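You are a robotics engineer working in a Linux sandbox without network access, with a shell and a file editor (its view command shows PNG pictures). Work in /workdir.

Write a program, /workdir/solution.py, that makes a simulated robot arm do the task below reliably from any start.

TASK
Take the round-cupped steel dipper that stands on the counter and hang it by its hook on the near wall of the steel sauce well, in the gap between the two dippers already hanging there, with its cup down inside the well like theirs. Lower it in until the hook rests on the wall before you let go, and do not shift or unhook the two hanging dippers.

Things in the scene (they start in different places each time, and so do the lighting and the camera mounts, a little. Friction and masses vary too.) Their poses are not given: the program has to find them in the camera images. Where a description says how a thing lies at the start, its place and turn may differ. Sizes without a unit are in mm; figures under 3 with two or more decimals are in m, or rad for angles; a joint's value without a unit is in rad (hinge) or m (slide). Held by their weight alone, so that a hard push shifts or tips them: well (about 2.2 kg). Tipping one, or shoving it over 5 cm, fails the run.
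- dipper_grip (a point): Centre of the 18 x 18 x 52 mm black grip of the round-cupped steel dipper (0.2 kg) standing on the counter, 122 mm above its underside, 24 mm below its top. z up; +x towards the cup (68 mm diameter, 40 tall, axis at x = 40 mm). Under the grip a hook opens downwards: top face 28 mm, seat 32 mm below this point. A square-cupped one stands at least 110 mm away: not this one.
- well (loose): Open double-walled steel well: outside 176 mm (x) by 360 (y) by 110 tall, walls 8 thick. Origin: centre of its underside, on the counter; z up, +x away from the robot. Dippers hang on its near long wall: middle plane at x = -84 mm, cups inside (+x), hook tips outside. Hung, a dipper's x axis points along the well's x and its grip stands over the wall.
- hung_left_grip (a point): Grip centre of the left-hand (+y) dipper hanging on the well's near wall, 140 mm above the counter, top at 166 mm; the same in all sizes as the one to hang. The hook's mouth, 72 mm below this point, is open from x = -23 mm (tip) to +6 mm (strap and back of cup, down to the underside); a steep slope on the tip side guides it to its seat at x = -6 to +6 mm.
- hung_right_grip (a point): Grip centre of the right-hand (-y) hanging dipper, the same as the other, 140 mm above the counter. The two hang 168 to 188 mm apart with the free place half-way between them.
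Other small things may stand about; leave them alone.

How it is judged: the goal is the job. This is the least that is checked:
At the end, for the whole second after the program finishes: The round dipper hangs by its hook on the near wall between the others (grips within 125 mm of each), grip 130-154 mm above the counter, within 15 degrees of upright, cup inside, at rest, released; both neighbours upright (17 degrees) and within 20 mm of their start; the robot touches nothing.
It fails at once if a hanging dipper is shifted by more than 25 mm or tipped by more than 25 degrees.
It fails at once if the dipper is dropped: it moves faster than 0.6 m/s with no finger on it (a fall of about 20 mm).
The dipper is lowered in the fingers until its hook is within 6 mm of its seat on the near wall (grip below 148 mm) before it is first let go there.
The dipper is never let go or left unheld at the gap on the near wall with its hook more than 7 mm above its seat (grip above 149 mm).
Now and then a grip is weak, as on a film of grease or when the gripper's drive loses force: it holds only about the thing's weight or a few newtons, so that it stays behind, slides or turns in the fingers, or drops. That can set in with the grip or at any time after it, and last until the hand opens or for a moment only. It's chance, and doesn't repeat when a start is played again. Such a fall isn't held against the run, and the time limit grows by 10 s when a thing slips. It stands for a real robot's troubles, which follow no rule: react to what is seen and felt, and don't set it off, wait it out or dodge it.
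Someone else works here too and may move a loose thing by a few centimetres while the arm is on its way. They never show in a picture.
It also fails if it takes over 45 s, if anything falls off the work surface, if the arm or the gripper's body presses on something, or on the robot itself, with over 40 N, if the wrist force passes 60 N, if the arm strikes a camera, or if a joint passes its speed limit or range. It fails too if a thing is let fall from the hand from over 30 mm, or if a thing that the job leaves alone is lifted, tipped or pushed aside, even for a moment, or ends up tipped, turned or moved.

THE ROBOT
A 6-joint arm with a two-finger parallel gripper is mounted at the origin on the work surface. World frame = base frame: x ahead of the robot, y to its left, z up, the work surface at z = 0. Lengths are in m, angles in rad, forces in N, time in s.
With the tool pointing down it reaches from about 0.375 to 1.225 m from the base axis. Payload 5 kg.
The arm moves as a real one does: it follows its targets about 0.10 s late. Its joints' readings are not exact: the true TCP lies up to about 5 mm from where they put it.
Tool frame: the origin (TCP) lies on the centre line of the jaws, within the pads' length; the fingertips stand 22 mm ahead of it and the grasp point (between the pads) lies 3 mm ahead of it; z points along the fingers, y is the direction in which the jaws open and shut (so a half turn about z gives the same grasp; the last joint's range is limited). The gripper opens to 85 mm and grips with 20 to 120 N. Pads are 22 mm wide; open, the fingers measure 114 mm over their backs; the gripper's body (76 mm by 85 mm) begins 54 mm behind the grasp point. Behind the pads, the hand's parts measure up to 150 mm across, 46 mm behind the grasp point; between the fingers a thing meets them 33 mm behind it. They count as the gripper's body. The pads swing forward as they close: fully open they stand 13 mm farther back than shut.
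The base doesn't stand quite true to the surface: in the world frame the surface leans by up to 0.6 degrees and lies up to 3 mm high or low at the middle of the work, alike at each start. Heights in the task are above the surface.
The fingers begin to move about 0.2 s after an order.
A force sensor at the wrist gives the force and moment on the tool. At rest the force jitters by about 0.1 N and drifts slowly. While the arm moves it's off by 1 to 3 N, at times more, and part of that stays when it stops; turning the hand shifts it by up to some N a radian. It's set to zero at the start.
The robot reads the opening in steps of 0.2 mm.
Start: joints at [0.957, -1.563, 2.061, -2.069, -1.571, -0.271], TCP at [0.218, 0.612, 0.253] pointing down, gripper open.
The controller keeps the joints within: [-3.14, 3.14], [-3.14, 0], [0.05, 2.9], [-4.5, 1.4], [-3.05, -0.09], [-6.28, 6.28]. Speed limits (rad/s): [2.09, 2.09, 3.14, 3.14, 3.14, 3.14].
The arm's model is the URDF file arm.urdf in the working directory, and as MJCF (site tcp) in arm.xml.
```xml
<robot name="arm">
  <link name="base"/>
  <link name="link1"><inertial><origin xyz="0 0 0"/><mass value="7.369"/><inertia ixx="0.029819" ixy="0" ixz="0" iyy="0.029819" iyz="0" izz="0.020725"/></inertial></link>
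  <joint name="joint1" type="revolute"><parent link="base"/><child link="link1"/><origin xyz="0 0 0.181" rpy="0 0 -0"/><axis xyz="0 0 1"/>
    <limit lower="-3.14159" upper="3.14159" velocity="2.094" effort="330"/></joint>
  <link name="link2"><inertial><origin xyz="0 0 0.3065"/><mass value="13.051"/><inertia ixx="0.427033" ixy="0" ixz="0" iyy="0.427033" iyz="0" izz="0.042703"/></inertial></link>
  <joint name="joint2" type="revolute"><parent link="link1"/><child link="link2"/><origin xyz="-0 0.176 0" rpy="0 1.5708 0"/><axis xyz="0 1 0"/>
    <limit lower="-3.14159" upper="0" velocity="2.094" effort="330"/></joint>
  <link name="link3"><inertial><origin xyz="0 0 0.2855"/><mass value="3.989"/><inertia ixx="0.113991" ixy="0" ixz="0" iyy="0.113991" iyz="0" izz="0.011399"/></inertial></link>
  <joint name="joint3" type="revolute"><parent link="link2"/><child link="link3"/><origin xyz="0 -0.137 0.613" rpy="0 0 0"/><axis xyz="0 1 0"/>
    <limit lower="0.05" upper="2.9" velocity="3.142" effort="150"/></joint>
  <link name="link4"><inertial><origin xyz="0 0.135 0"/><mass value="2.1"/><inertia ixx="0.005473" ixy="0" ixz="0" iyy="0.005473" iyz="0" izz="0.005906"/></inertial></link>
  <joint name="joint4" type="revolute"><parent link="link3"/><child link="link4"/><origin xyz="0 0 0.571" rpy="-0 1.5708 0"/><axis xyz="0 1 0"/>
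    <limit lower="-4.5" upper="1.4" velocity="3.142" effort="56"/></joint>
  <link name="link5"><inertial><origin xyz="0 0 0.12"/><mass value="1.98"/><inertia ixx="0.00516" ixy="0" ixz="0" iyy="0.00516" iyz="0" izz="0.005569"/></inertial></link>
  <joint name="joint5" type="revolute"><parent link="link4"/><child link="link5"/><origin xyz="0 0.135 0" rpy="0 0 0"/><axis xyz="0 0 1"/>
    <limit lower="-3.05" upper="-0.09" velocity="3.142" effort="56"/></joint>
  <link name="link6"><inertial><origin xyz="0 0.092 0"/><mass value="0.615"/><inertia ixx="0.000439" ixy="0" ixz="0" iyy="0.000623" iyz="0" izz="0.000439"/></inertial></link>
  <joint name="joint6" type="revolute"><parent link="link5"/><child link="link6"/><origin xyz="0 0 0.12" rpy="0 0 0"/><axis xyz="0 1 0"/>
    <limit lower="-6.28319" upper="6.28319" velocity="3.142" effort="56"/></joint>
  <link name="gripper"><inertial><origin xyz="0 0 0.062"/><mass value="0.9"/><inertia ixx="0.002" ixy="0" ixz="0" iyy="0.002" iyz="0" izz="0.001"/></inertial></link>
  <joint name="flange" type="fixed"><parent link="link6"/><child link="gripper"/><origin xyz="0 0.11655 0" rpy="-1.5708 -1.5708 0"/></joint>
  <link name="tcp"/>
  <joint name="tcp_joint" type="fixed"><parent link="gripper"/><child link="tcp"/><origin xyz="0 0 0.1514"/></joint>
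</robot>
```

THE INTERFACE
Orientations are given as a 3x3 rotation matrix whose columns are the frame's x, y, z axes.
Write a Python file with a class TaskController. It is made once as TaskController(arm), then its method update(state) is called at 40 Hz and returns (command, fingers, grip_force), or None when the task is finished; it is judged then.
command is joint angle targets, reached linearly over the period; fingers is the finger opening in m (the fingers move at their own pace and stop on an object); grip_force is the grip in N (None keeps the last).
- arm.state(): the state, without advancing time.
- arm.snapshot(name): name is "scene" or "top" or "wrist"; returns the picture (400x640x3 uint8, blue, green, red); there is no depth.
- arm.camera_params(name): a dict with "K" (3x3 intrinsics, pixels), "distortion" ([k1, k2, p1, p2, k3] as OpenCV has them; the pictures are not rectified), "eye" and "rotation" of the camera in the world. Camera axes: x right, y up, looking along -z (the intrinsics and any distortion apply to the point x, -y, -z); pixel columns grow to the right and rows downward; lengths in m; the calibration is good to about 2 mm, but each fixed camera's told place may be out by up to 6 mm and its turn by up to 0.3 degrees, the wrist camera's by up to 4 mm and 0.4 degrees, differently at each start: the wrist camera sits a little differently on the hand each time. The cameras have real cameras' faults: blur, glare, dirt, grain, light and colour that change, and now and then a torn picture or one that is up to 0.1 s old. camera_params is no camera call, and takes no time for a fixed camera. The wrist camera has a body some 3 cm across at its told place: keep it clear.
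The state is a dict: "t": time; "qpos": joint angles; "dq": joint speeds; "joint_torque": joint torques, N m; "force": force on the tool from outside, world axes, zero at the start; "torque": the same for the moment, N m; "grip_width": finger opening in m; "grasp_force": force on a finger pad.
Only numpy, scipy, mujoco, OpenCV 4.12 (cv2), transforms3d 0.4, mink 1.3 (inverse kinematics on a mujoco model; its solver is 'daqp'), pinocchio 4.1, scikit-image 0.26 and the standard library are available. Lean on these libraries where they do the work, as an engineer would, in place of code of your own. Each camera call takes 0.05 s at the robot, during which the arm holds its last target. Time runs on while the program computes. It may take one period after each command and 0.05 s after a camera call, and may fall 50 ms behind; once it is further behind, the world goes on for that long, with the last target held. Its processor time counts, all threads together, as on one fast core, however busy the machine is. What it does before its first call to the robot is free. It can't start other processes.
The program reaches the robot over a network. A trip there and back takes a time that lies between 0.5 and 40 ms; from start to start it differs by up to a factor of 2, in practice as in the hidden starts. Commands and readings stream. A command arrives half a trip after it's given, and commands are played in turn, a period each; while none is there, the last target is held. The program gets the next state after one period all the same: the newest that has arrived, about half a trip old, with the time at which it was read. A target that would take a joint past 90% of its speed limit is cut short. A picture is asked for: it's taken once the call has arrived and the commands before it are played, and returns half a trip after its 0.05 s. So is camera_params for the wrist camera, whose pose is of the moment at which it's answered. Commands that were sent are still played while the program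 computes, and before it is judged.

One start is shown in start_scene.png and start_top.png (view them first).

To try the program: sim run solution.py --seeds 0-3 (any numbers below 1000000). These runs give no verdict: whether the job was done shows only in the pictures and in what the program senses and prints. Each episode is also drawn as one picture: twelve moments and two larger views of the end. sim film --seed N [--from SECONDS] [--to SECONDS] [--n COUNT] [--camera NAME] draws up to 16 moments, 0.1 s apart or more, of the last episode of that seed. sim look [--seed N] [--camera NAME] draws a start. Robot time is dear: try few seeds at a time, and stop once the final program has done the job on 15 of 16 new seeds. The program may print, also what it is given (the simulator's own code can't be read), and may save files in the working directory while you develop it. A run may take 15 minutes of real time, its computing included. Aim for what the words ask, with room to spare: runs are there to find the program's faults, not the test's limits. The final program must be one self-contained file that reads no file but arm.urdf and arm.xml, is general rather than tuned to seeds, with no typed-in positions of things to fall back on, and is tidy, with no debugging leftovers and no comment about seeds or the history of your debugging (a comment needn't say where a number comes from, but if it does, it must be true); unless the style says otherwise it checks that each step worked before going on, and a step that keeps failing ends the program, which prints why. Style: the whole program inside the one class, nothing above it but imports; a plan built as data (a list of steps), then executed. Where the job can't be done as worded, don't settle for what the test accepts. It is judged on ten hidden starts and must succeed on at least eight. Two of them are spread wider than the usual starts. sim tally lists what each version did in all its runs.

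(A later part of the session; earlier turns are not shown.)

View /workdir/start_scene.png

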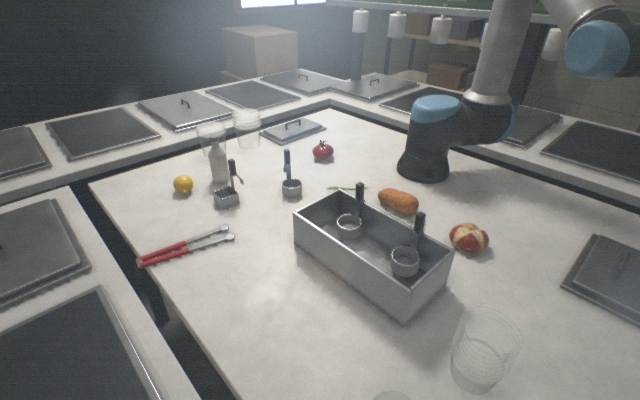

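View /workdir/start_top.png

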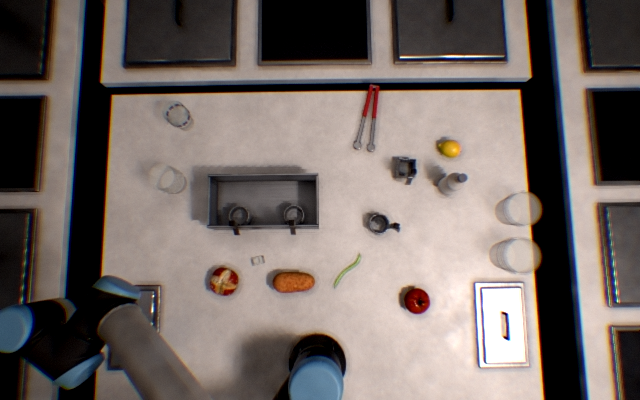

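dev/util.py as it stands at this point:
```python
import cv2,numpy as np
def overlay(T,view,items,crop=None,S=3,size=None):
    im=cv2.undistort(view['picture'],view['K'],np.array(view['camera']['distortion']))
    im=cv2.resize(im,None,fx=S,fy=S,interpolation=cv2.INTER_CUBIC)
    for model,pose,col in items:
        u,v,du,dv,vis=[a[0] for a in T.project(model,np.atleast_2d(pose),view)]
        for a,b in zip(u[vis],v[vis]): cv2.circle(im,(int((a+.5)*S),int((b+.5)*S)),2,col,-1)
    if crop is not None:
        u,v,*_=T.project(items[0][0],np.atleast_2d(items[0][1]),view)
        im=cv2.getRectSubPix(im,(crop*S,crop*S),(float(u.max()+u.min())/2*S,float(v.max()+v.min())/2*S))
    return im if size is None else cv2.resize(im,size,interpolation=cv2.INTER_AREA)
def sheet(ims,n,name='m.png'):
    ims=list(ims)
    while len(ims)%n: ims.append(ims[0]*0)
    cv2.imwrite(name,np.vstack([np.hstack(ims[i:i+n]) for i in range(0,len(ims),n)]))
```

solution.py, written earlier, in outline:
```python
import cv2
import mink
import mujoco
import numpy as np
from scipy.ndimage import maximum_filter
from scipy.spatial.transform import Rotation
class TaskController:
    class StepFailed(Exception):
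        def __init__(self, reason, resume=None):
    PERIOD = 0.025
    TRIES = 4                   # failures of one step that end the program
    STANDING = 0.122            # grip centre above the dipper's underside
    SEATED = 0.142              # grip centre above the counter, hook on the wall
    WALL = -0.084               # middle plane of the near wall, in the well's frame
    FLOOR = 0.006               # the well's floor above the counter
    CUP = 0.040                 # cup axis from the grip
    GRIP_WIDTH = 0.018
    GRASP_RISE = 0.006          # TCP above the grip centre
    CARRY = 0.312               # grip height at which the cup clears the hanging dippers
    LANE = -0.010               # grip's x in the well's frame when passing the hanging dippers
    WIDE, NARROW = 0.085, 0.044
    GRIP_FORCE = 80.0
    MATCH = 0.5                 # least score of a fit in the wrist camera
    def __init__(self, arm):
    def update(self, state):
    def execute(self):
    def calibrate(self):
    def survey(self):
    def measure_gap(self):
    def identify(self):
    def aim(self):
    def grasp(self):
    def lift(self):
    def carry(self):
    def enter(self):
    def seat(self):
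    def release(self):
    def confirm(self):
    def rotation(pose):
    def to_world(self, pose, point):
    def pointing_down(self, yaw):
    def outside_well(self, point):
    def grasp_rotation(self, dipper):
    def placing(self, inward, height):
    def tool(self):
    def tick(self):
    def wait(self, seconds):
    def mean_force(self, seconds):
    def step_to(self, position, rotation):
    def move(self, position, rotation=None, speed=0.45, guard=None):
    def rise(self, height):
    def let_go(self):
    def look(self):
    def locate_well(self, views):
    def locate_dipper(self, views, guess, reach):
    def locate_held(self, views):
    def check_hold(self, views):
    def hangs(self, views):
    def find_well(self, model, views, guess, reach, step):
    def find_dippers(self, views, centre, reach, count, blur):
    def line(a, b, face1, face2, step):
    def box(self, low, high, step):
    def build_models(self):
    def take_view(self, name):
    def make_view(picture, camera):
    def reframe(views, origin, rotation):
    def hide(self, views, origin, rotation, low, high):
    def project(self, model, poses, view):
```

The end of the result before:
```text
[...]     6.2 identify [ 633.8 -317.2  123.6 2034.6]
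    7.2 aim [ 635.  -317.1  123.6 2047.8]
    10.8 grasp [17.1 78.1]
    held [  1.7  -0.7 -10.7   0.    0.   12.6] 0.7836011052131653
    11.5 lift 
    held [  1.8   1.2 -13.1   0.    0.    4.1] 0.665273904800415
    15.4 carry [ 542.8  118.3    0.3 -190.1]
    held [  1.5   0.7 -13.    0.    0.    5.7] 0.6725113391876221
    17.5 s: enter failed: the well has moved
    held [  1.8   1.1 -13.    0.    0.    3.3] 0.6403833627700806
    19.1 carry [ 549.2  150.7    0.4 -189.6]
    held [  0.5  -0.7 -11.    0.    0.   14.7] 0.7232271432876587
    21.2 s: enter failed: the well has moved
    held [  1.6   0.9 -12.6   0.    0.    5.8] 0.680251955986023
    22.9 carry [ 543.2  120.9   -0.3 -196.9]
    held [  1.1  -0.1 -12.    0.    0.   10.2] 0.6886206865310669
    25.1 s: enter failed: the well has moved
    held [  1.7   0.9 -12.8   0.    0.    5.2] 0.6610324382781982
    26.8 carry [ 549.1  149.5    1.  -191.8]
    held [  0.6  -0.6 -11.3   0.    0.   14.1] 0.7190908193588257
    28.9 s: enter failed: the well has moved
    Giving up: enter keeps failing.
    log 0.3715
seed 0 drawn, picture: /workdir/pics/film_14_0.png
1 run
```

```bash
cd /workdir; cat > dev/show.py <<'E'
import sys,pickle,glob,time; sys.path[:0]=['dev','.']
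from solution import *; from util import *
np.set_printoptions(precision=1,suppress=True,linewidth=200)
T=TaskController(None)
def load(k): return pickle.load(open(f'data/run_{k}.pkl','rb'))
def view(p):
    c=dict(p['cam'])
    if p['name']=='wrist': c['eye']=c['eye']-p['tool'][1]@p['mount']
    v=T.make_view(p['im'],c); v['picture']=p['im']; v['camera']=c; return v
if __name__=='__main__':
    P,tr=load(sys.argv[1]); ims=[]
    W=[p for p in P if p['name']=='wrist']
    for i in range(2,len(W),2):
        p=W[i]; n=W[min(i+2,len(W)-1)]; it=[(T.well_model,n['well'],(0,200,0))]
        if p['step'] in('identify','aim','grasp') and n['dipper'] is not None: it.append((T.dipper_model,n['dipper'],(0,0,255)))
        im=overlay(T,view(p),it,S=2,size=(640,400)); cv2.putText(im,'%s %.1f'%(p['step'],p['state']['t']),(5,20),0,.6,(255,0,0),2); ims.append(im)
    sheet(ims[:15],3)
E
python3 dev/show.py 0.3715
```

View /workdir/m.png

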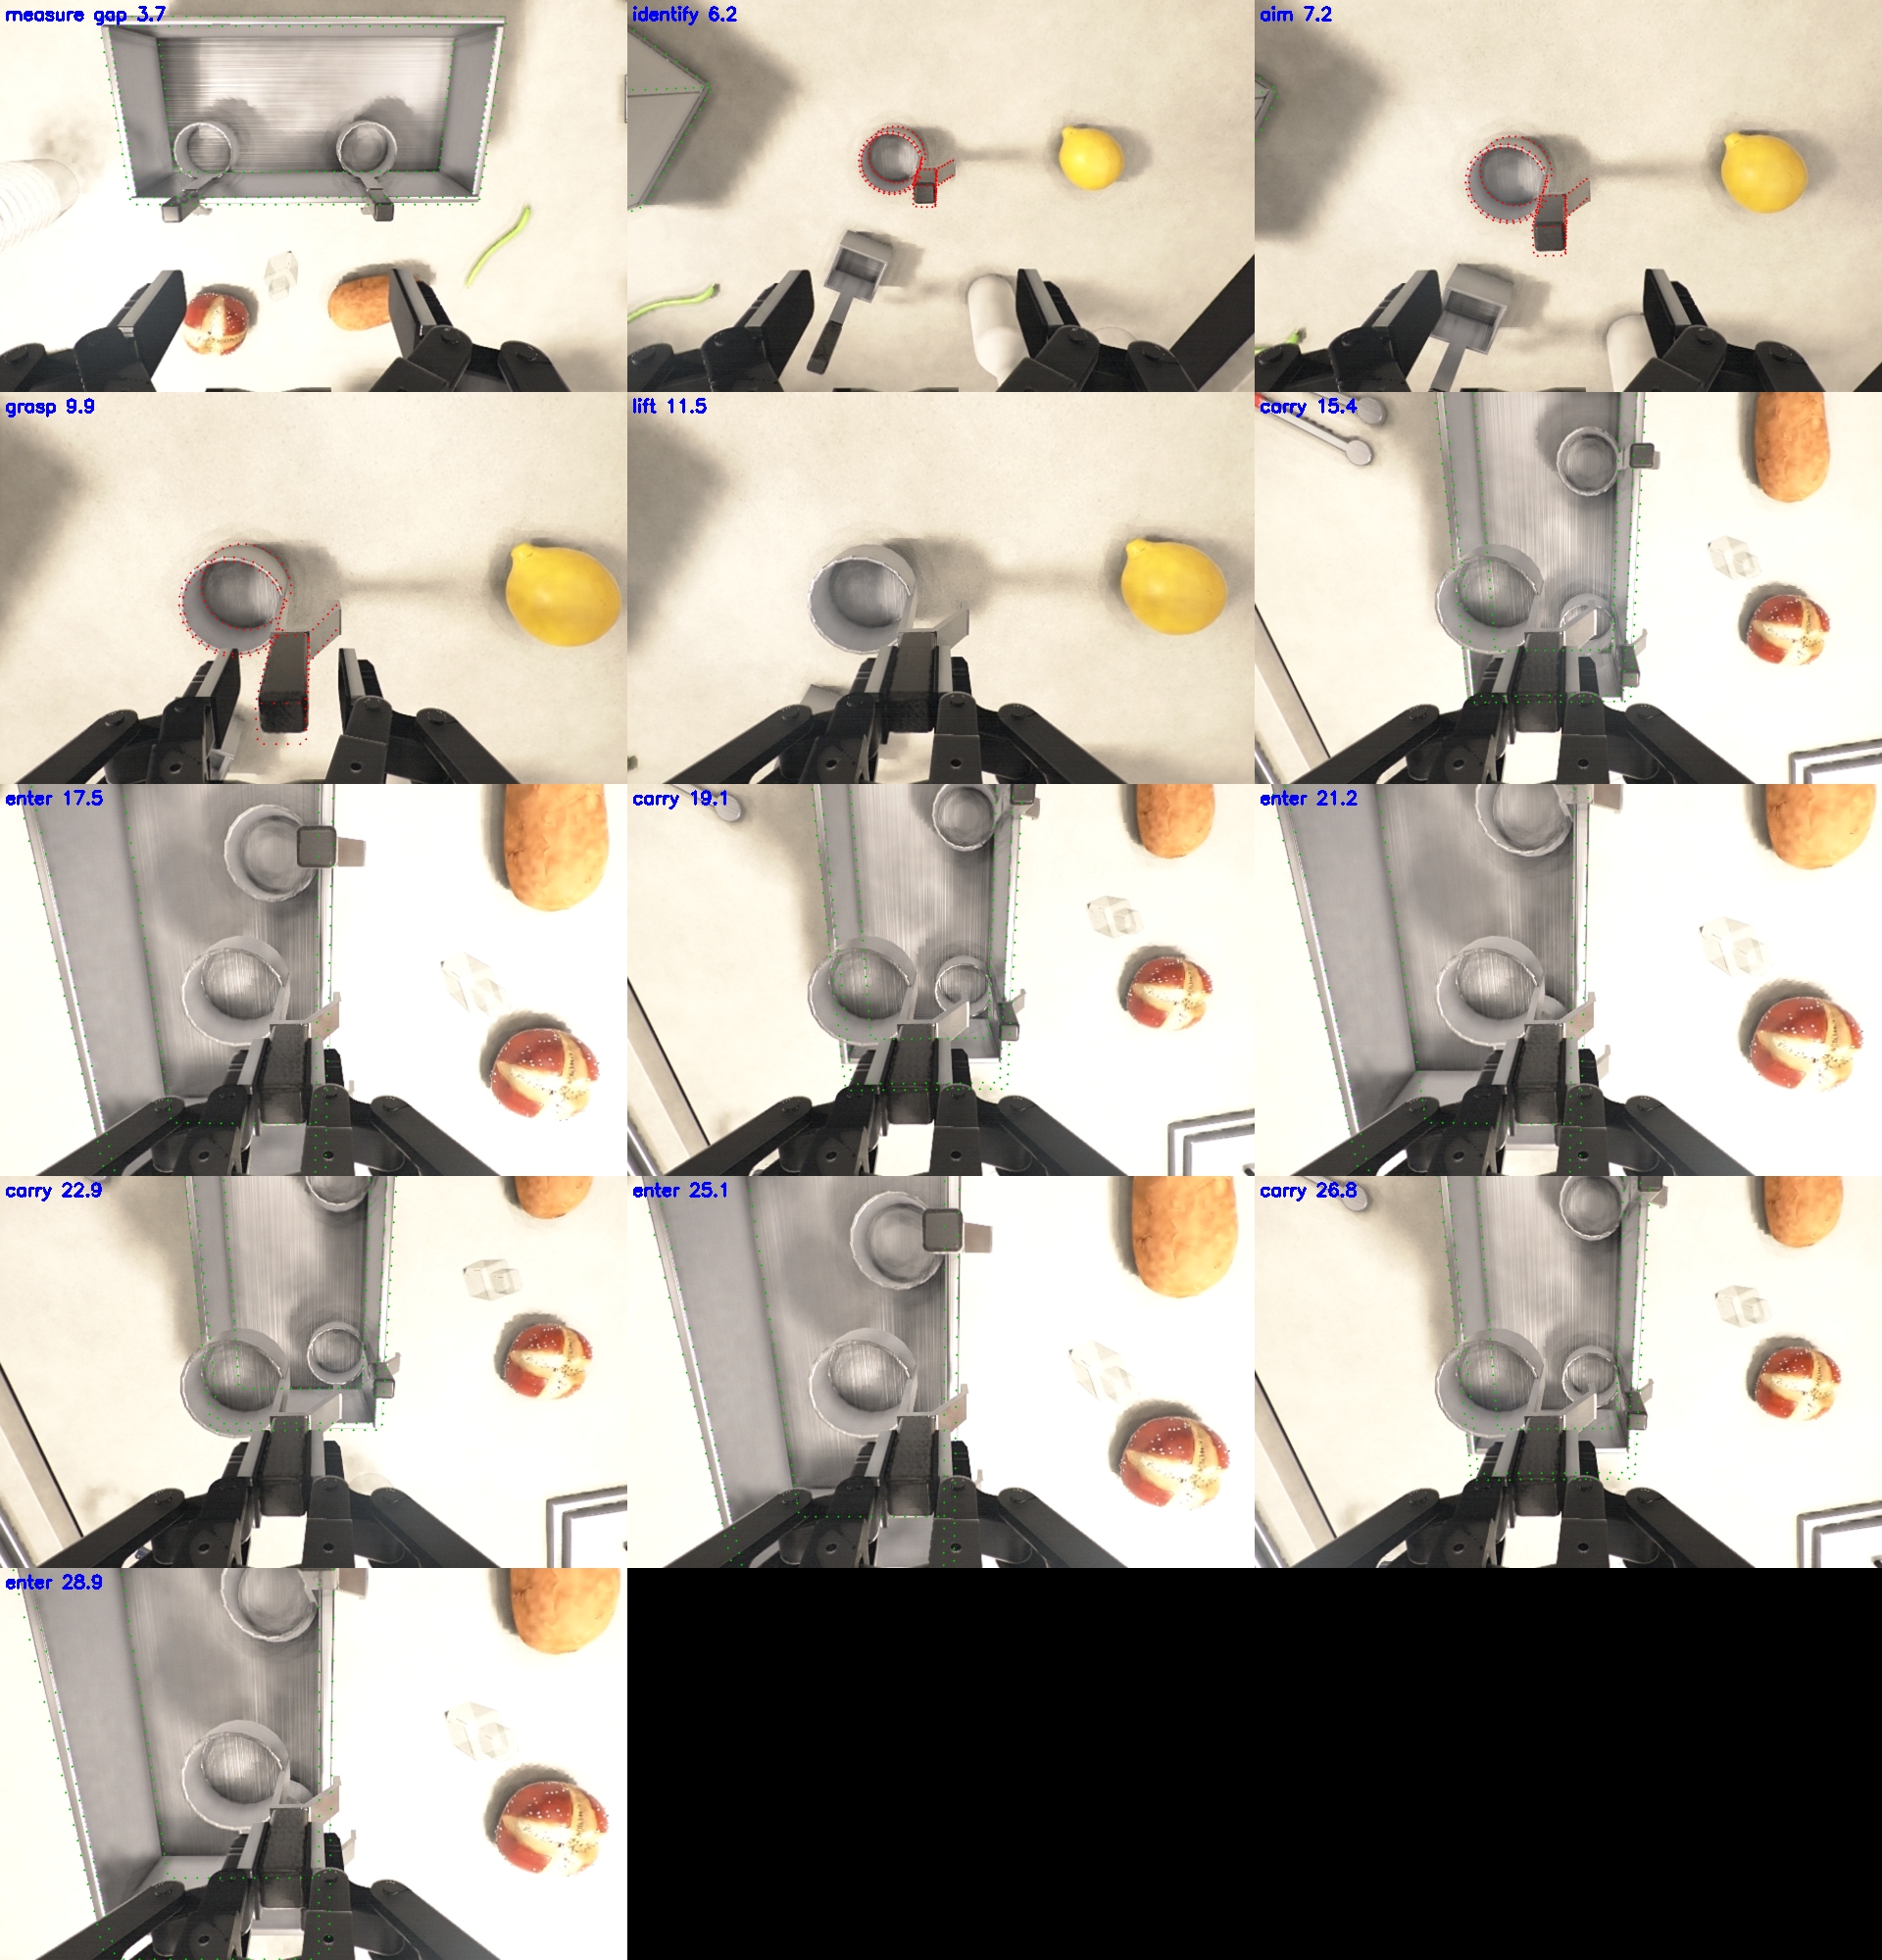

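```bash
cd /workdir; cat > dev/t4.py <<'E'
import sys; sys.path[:0]=['dev','.']
from show import *
P,tr=load('0.3715'); W=[p for p in P if p['name']=='wrist']
V=[view(W[i]) for i in (4,6,8)]
for vs in ([V[0]],[V[1]],[V[2]],V):
  for z in (.115,.12,.125):
    d,s=T.refine(T.dipper_model,[.635,-.317,z,2.05,0,0],[.002,.002,.002,.03,0,0],vs,samples=400); print(d*1e3,s)
ims=[overlay(T,V[2],[(T.dipper_model,d,(0,0,255))],S=4,crop=240),overlay(T,V[1],[(T.dipper_model,d,(0,0,255))],S=6,crop=160)]
w=W[4]['well']; 
ims.append(overlay(T,view(W[2]),[(T.well_model,w,(0,200,0))],S=4)[0:960,380:1340])
w,s=T.refine(T.well_model,w,[.002,0,.002,.01,0,0],[view(W[14])]); print(w*1e3,s)
ims.append(overlay(T,view(W[14]),[(T.well_model,w,(0,200,0))],S=3)[0:960,150:1110])
sheet(ims,2)
E
python3 dev/t4.py
```

View /workdir/m.png

```text
[ 632.8 -317.7  112.8 2056.7    0.     0. ] 0.7283645272254944
[ 632.4 -317.9  112.6 2050.1    0.     0. ] 0.7275484800338745
[ 632.6 -317.8  112.5 2054.6    0.     0. ] 0.7295373678207397
[ 633.2 -317.7  114.1 2064.6    0.     0. ] 0.678439736366272
[ 633.2 -317.7  114.2 2064.6    0.     0. ] 0.6787172555923462
[ 634.  -317.3  122.1 2032.     0.     0. ] 0.7088946104049683
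[ 633.7 -317.8  116.2 2042.4    0.     0. ] 0.6748011112213135
[ 633.7 -317.8  116.2 2043.2    0.     0. ] 0.6746084690093994
[ 633.7 -317.9  116.2 2042.     0.     0. ] 0.6748219728469849
[ 633.4 -317.8  115.8 2042.2    0.     0. ] 0.6753597855567932
[ 633.4 -317.8  115.8 2042.8    0.     0. ] 0.675248920917511
[ 633.5 -317.8  115.8 2047.9    0.     0. ] 0.6728973388671875
[ 544.5  121.8   -2.  -197.6    0.     0. ] 0.6792921423912048
```

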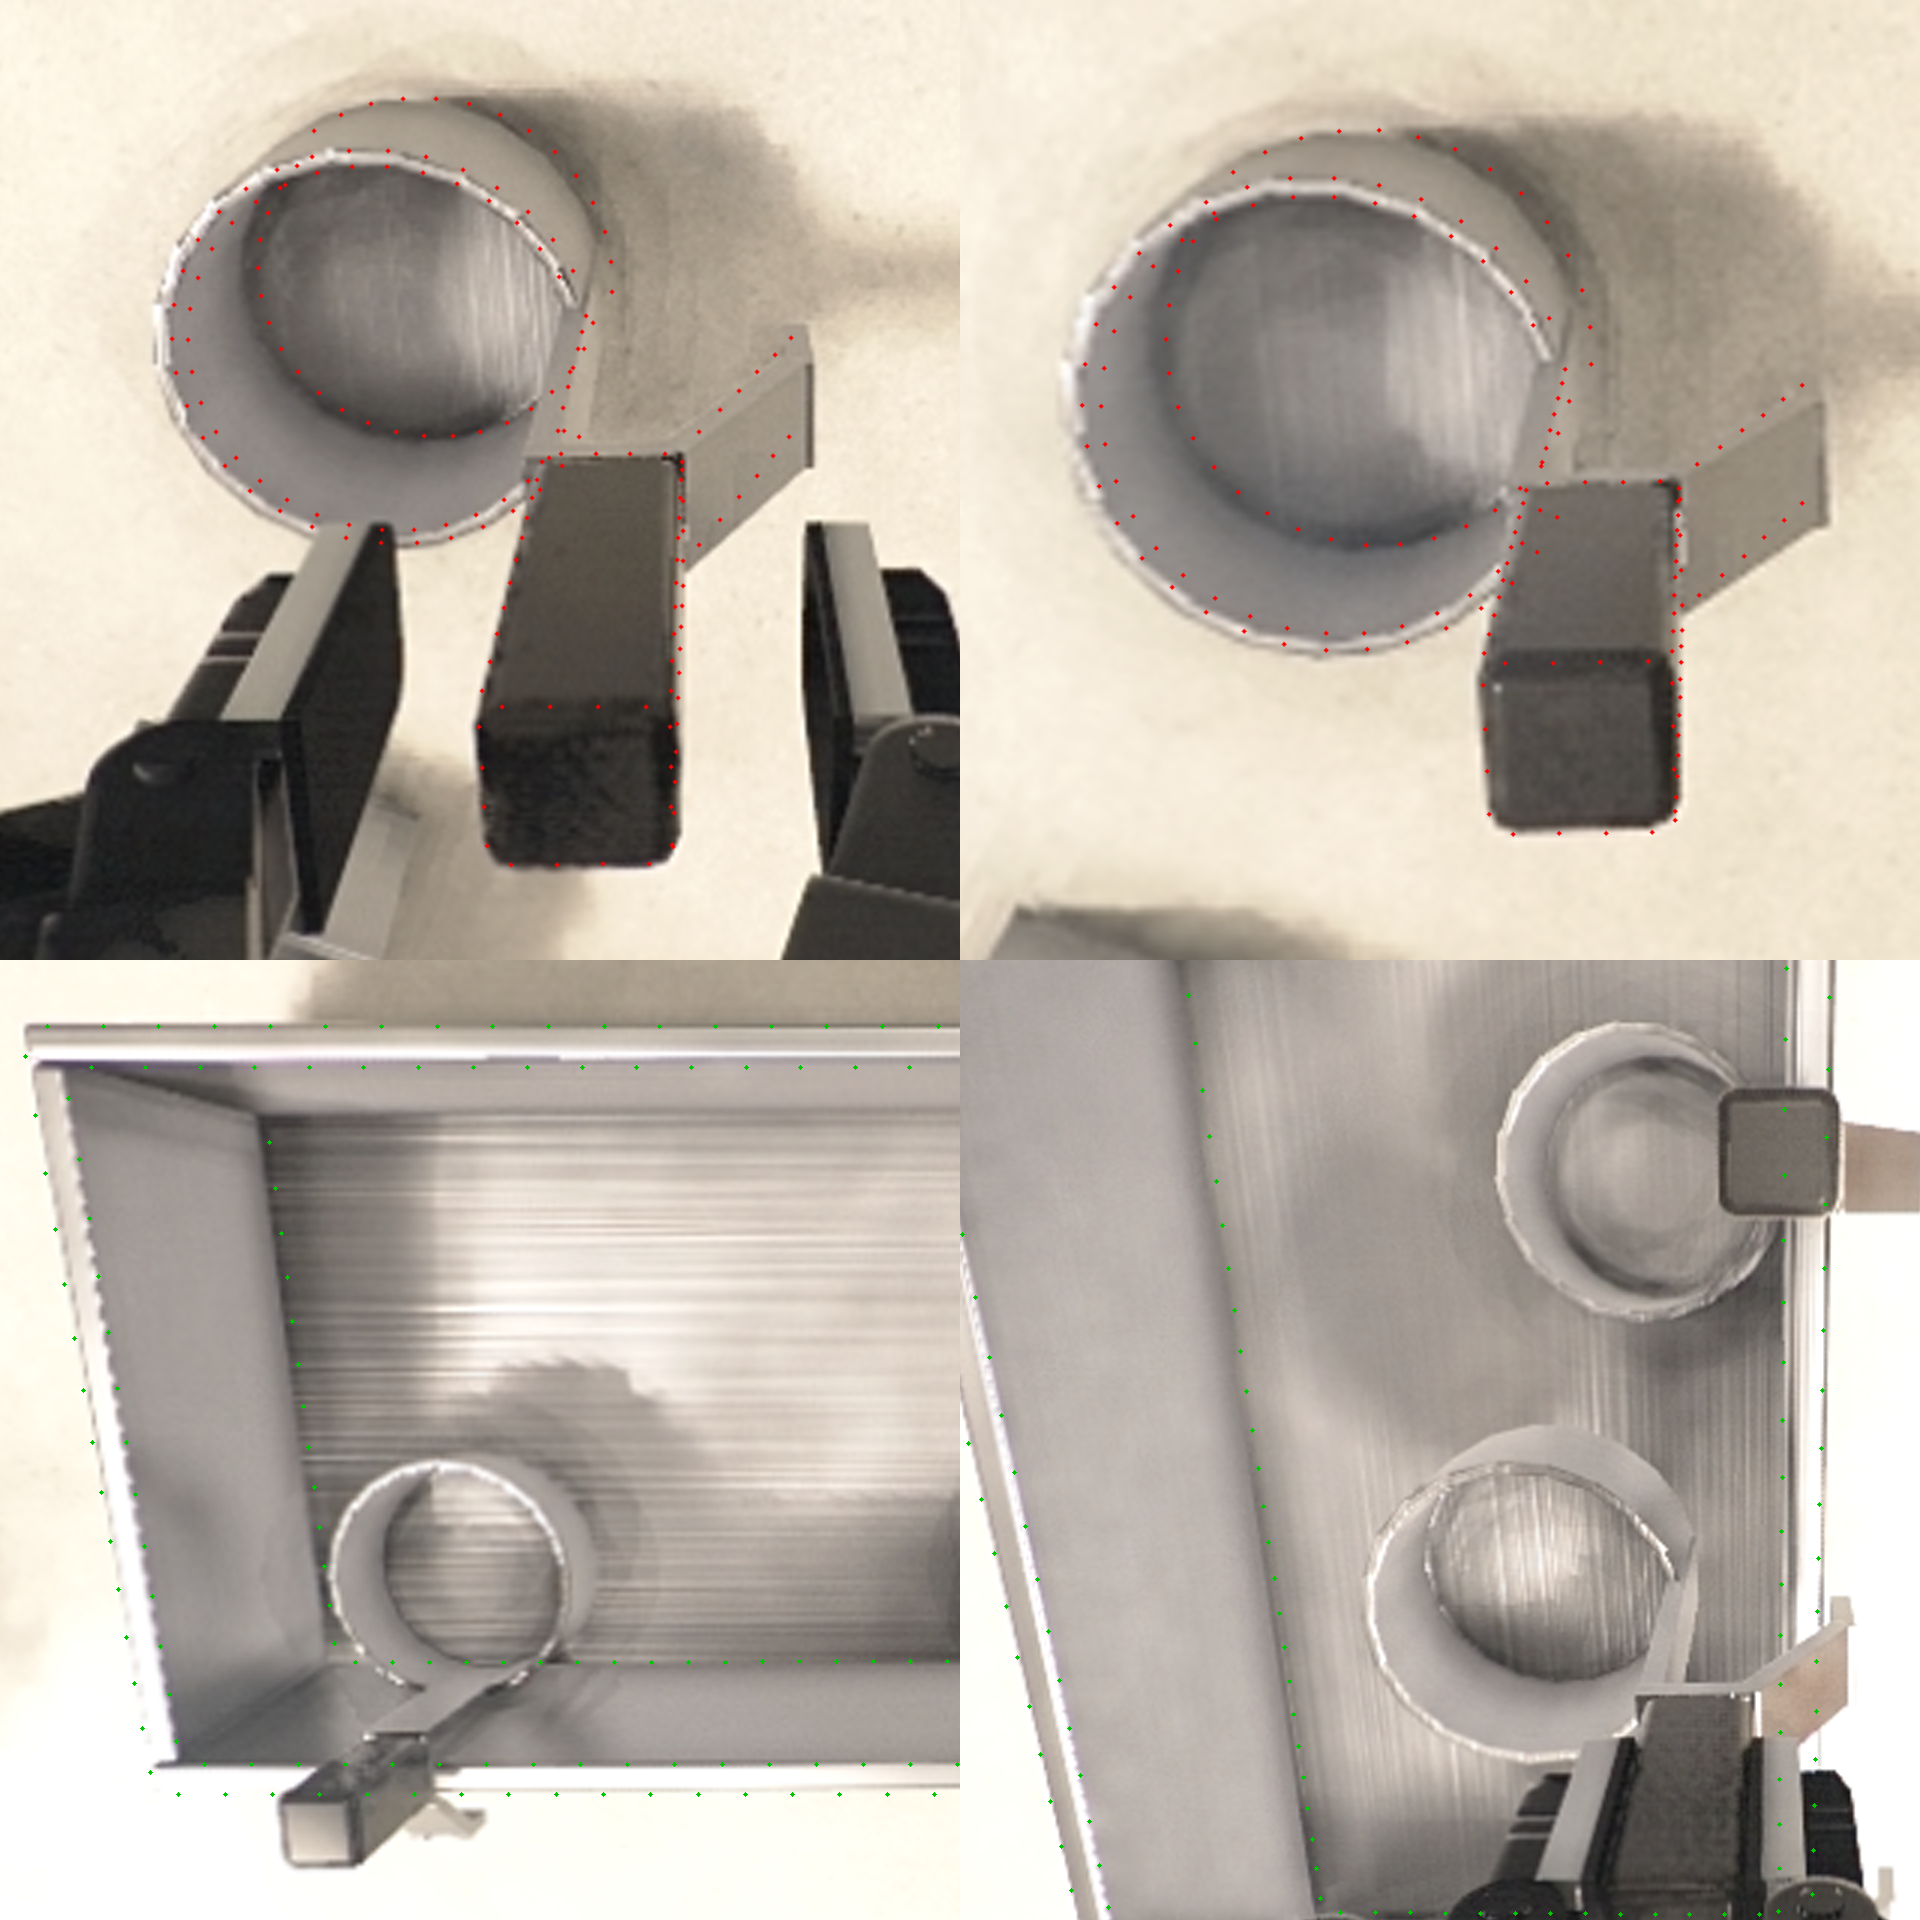

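```bash
cd /workdir; cat > dev/t5.py <<'E'
import sys; sys.path[:0]=['dev','.']
from show import *
from scipy.optimize import minimize
P,tr=load('0.3715'); W=[p for p in P if p['name']=='wrist']
V=[view(W[i]) for i in (4,6,8)]
S=pickle.load(open(glob.glob('data/survey*')[0],'rb'))
for l in S[4:6]:
    c=dict(l[2]); c['eye']=c['eye']-l[3][1]@W[4]['mount']; v=T.make_view(l[1],c); v['picture']=l[1]; v['camera']=c; V.append(v)
def model(a):
    ro,ri,rb,rf,g,top,sw,hx,hz,hw=a
    x,y,z=np.eye(3); cup=[]
    for angle in np.linspace(-np.pi, np.pi, 36, endpoint=False) + np.pi / 36:
        out = np.cos(angle) * x + np.sin(angle) * y
        along = np.cross(z, out) * 2 * np.pi / 36
        if abs(angle) < 2.85:
            cup.append([40 * x + ro * out - 82 * z, 34 * along, z, z]); cup.append([40 * x + ri * out - 82 * z, 32 * along, z, z])
        cup.append([40 * x + rb * out - 122 * z, 34 * along, out, out]); cup.append([40 * x + rf * out - 119 * z, 32 * along, -out, -out])
    h=T.box([-g,-g,-28],[g,g,top],4.5)
    for s in (-1,1):
        h+=T.line([6,sw*s,-82],[6,sw*s,-32],-x,s*y,7)+T.line([9,sw*s,-82],[9,sw*s,-32],x,s*y,7)
        h+=T.line([-9,hw*s,-31],[hx,hw*s,hz],.5*z-x,s*y,7)
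    h+=T.line([hx,-hw,hz],[hx,hw,hz],z,z,5)
    return (np.array(cup+h)*np.array([1e-3,1e-3,1,1])[:,None]).astype('f4')
a=np.array([34,32,34,32,8.8,23.5,9,-26,-62,9.])
for it in range(4):
    m=model(a)
    D=[max((T.refine(m,[.634,-.3175,z,2.06,0,0],[.001,.001,.002,.02,0,0],[v],(1.5,1,1,1,1,1,1),300) for z in (.116,.121)),key=lambda f:f[1])[0] for v in V]
    print(np.array(D)[:,:4]*1e3)
    for k in range(len(a)):
        c=a[k]+np.linspace(-1,1,9)*(3 if k==8 else 1)
        sc=[np.mean([T.score(model(np.r_[a[:k],x,a[k+1:]]),d,[v],.6) for d,v in zip(D,V)]) for x in c]; a[k]=c[np.argmax(sc)]
    print(list(a.round(2)),max(sc))
sheet([overlay(T,V[i],[(m,D[i],(0,0,255))],S=4,crop=240) for i in (2,1,3,4)],2)
E
OMP_NUM_THREADS=1 python3 dev/t5.py
```

View /workdir/m.png

```text
[[ 632.4 -317.3  112.5 2059. ]
 [ 632.2 -317.9  112.2 2059. ]
 [ 632.  -318.3  113.7 2031.4]
 [ 633.2 -317.5  110.3 2046.7]
 [ 634.4 -319.7  113.9 2073.8]]
[np.float64(33.0), np.float64(32.25), np.float64(35.0), np.float64(33.0), np.float64(8.55), np.float64(23.25), np.float64(8.0), np.float64(-27.0), np.float64(-62.0), np.float64(8.5)] 0.7352289
[[ 632.5 -317.2  113.4 2064.1]
 [ 633.3 -317.4  115.5 2069.6]
 [ 632.9 -317.9  116.1 2045.4]
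 [ 633.3 -317.2  111.4 2048.5]
 [ 634.4 -320.4  113.6 2064.2]]
[np.float64(32.25), np.float64(32.25), np.float64(35.0), np.float64(33.25), np.float64(8.3), np.float64(23.0), np.float64(7.75), np.float64(-27.0), np.float64(-60.5), np.float64(8.25)] 0.7704972
[[ 632.9 -316.9  114.6 2067.8]
 [ 633.8 -317.3  116.9 2071.7]
 [ 633.8 -317.5  117.6 2056.3]
 [ 633.6 -316.9  113.4 2049.9]
 [ 634.5 -319.7  115.3 2059.6]]
[np.float64(32.25), np.float64(32.25), np.float64(34.5), np.float64(33.0), np.float64(8.3), np.float64(22.5), np.float64(7.75), np.float64(-27.0), np.float64(-60.5), np.float64(8.25)] 0.783899
[[ 632.8 -316.9  114.9 2066.3]
 [ 633.9 -317.1  117.4 2067.5]
 [ 634.3 -317.3  118.7 2055.7]
 [ 633.7 -316.7  114.2 2050.9]
 [ 634.5 -319.4  116.  2058. ]]
[np.float64(32.25), np.float64(32.25), np.float64(34.25), np.float64(32.75), np.float64(8.3), np.float64(22.0), np.float64(8.75), np.float64(-26.75), np.float64(-59.75), np.float64(8.25)] 0.7909576
```

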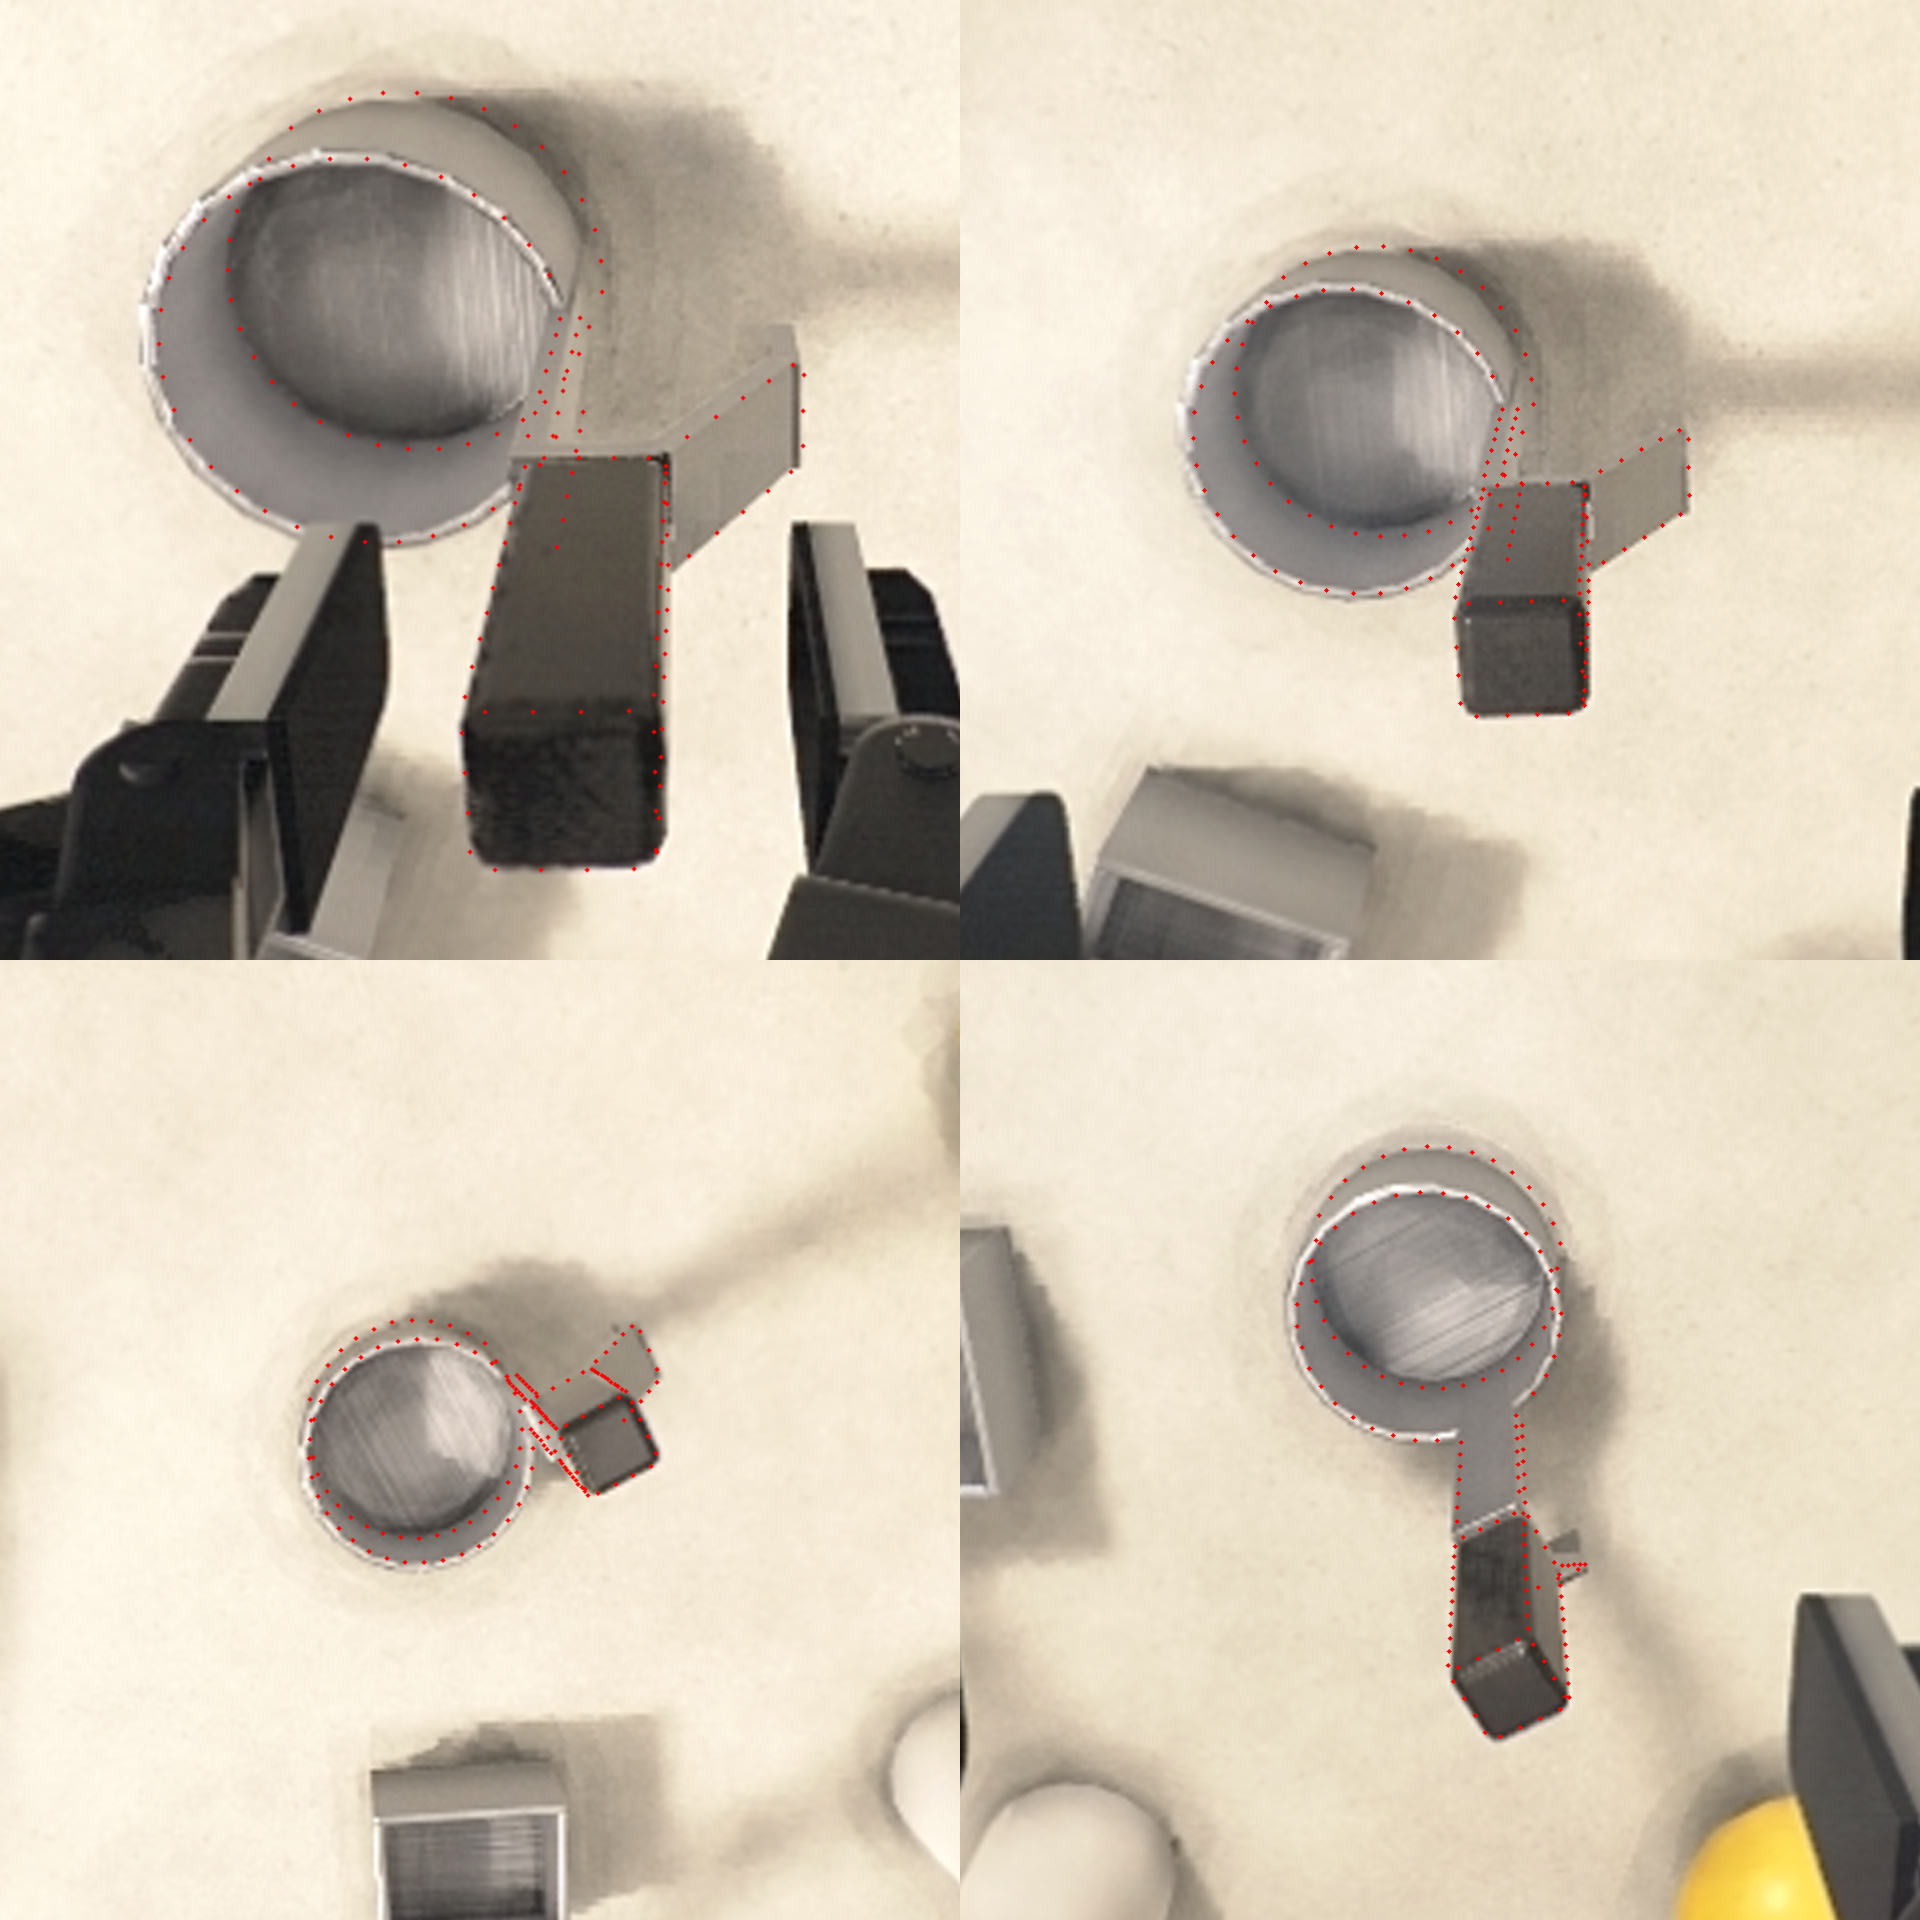

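```bash
cd /workdir; cat > dev/t6.py <<'E'
src=open('dev/t5.py').read().split('a=np.array([34,32')[0]
import sys; sys.path[:0]=['dev','.']
import show
from show import *
for pw,mix,sg,gr in [(0,.5,2,.03),(.5,.5,2,.03),(1,.5,2,.03),(1,0.2,2.5,.03),(.5,0.2,2.5,.03),(.5,0.2,2.5,.1)]:
    def mk(picture,camera):
        K = np.array(camera["K"], float)
        grey = cv2.GaussianBlur(cv2.cvtColor(picture, cv2.COLOR_BGR2GRAY).astype(np.float32),(0,0),.7)
        grey = np.log(grey+25) if pw==0 else ((grey+10)/(grey.mean()+10))**pw/pw
        grey = cv2.undistort(grey, K, np.array(camera["distortion"]))
        gx, gy = cv2.Scharr(grey, -1, 1, 0), cv2.Scharr(grey, -1, 0, 1)
        power = gx * gx + gy * gy
        grain = 6 * np.median(power[::4, ::4]) + gr
        field = np.dstack([gx * gx - gy * gy, 2 * gx * gy])
        field /= (mix * power + (1-mix) * cv2.GaussianBlur(power, (0, 0), sg) + grain)[..., None]
        return {"K": K, "eye": np.array(camera["eye"], float), "axes": np.array(camera["rotation"]) * [1, -1, -1],"fields": {0: field}, "seen": np.ones_like(grey)}
    show.T.make_view=mk
    exec(src)
    for a in ([34,31.7,34,32,8.6,23,8.5,-26.5,-60,8.5],[33.5,31.5,34,32,8.4,22.5,8.5,-26.5,-60,8.5]):
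      m=model(a)
      F=[max((T.refine(m,[.634,-.3175,z,2.06,0,0],[.001,.001,.002,.02,.005,.005],[v],(1.5,1,1,1,.6,.6,.6,.6),300) for z in (.116,.121)),key=lambda f:f[1]) for v in V]
      D=np.array([f[0] for f in F])*1e3
      print(pw,mix,gr,'z',D[:,2],'sd',D.std(0),'tilt',D.mean(0)[4:],np.round(np.mean([f[1] for f in F]),2))
E
OMP_NUM_THREADS=1 python3 dev/t6.py
```

```text
0 0.5 0.03 z [109.5 113.6 116.1 106.3 109.9] sd [0.9 2.1 3.4 6.7 4.5 4.5] tilt [-21.7   9. ] 0.87
0 0.5 0.03 z [110.4 115.9 117.7 109.2 108.7] sd [ 0.9  2.5  3.7 16.4  7.4  5.9] tilt [-20.6  11.5] 0.87
0.5 0.5 0.03 z [111.  114.1 116.5 106.8 111.4] sd [0.8 1.8 3.2 8.4 3.6 1.5] tilt [-21.2   6.7] 0.87
0.5 0.5 0.03 z [111.5 116.1 118.8 109.4 109.1] sd [ 1.   2.5  3.9 15.6  8.3  5.1] tilt [-20.   11.2] 0.86
1 0.5 0.03 z [111.6 114.4 116.8 108.4 110.6] sd [0.8 2.  2.9 6.4 4.4 4.5] tilt [-21.5   9.1] 0.86
1 0.5 0.03 z [112.  116.6 119.1 109.6 110.2] sd [ 1.   2.2  3.8 17.6  6.6  6.6] tilt [-19.2  11.8] 0.86
1 0.2 0.03 z [111.2 114.4 117.  108.  110. ] sd [0.8 2.1 3.2 6.2 5.2 4.5] tilt [-21.9   8.2] 1.13
1 0.2 0.03 z [111.9 116.4 119.4 110.  110.6] sd [ 1.1  2.1  3.6 19.3  6.2  8.3] tilt [-18.9  11.1] 1.11
0.5 0.2 0.03 z [109.8 114.  116.5 107.4 109.5] sd [0.9 2.2 3.3 6.4 5.8 4. ] tilt [-21.8   8.3] 1.14
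0.5 0.2 0.03 z [110.8 116.  118.6 113.8 107.7] sd [ 1.   2.9  3.8 18.7 11.4  7.1] tilt [-18.9   8. ] 1.13
0.5 0.2 0.1 z [110.8 114.2 116.4 106.8 110.3] sd [0.8 2.  3.3 7.1 4.7 4.7] tilt [-21.1   8.4] 1.13
0.5 0.2 0.1 z [110.9 115.9 118.9 113.8 109.9] sd [ 1.1  2.3  3.3 20.4  9.2  9.1] tilt [-17.5   9.5] 1.12
```

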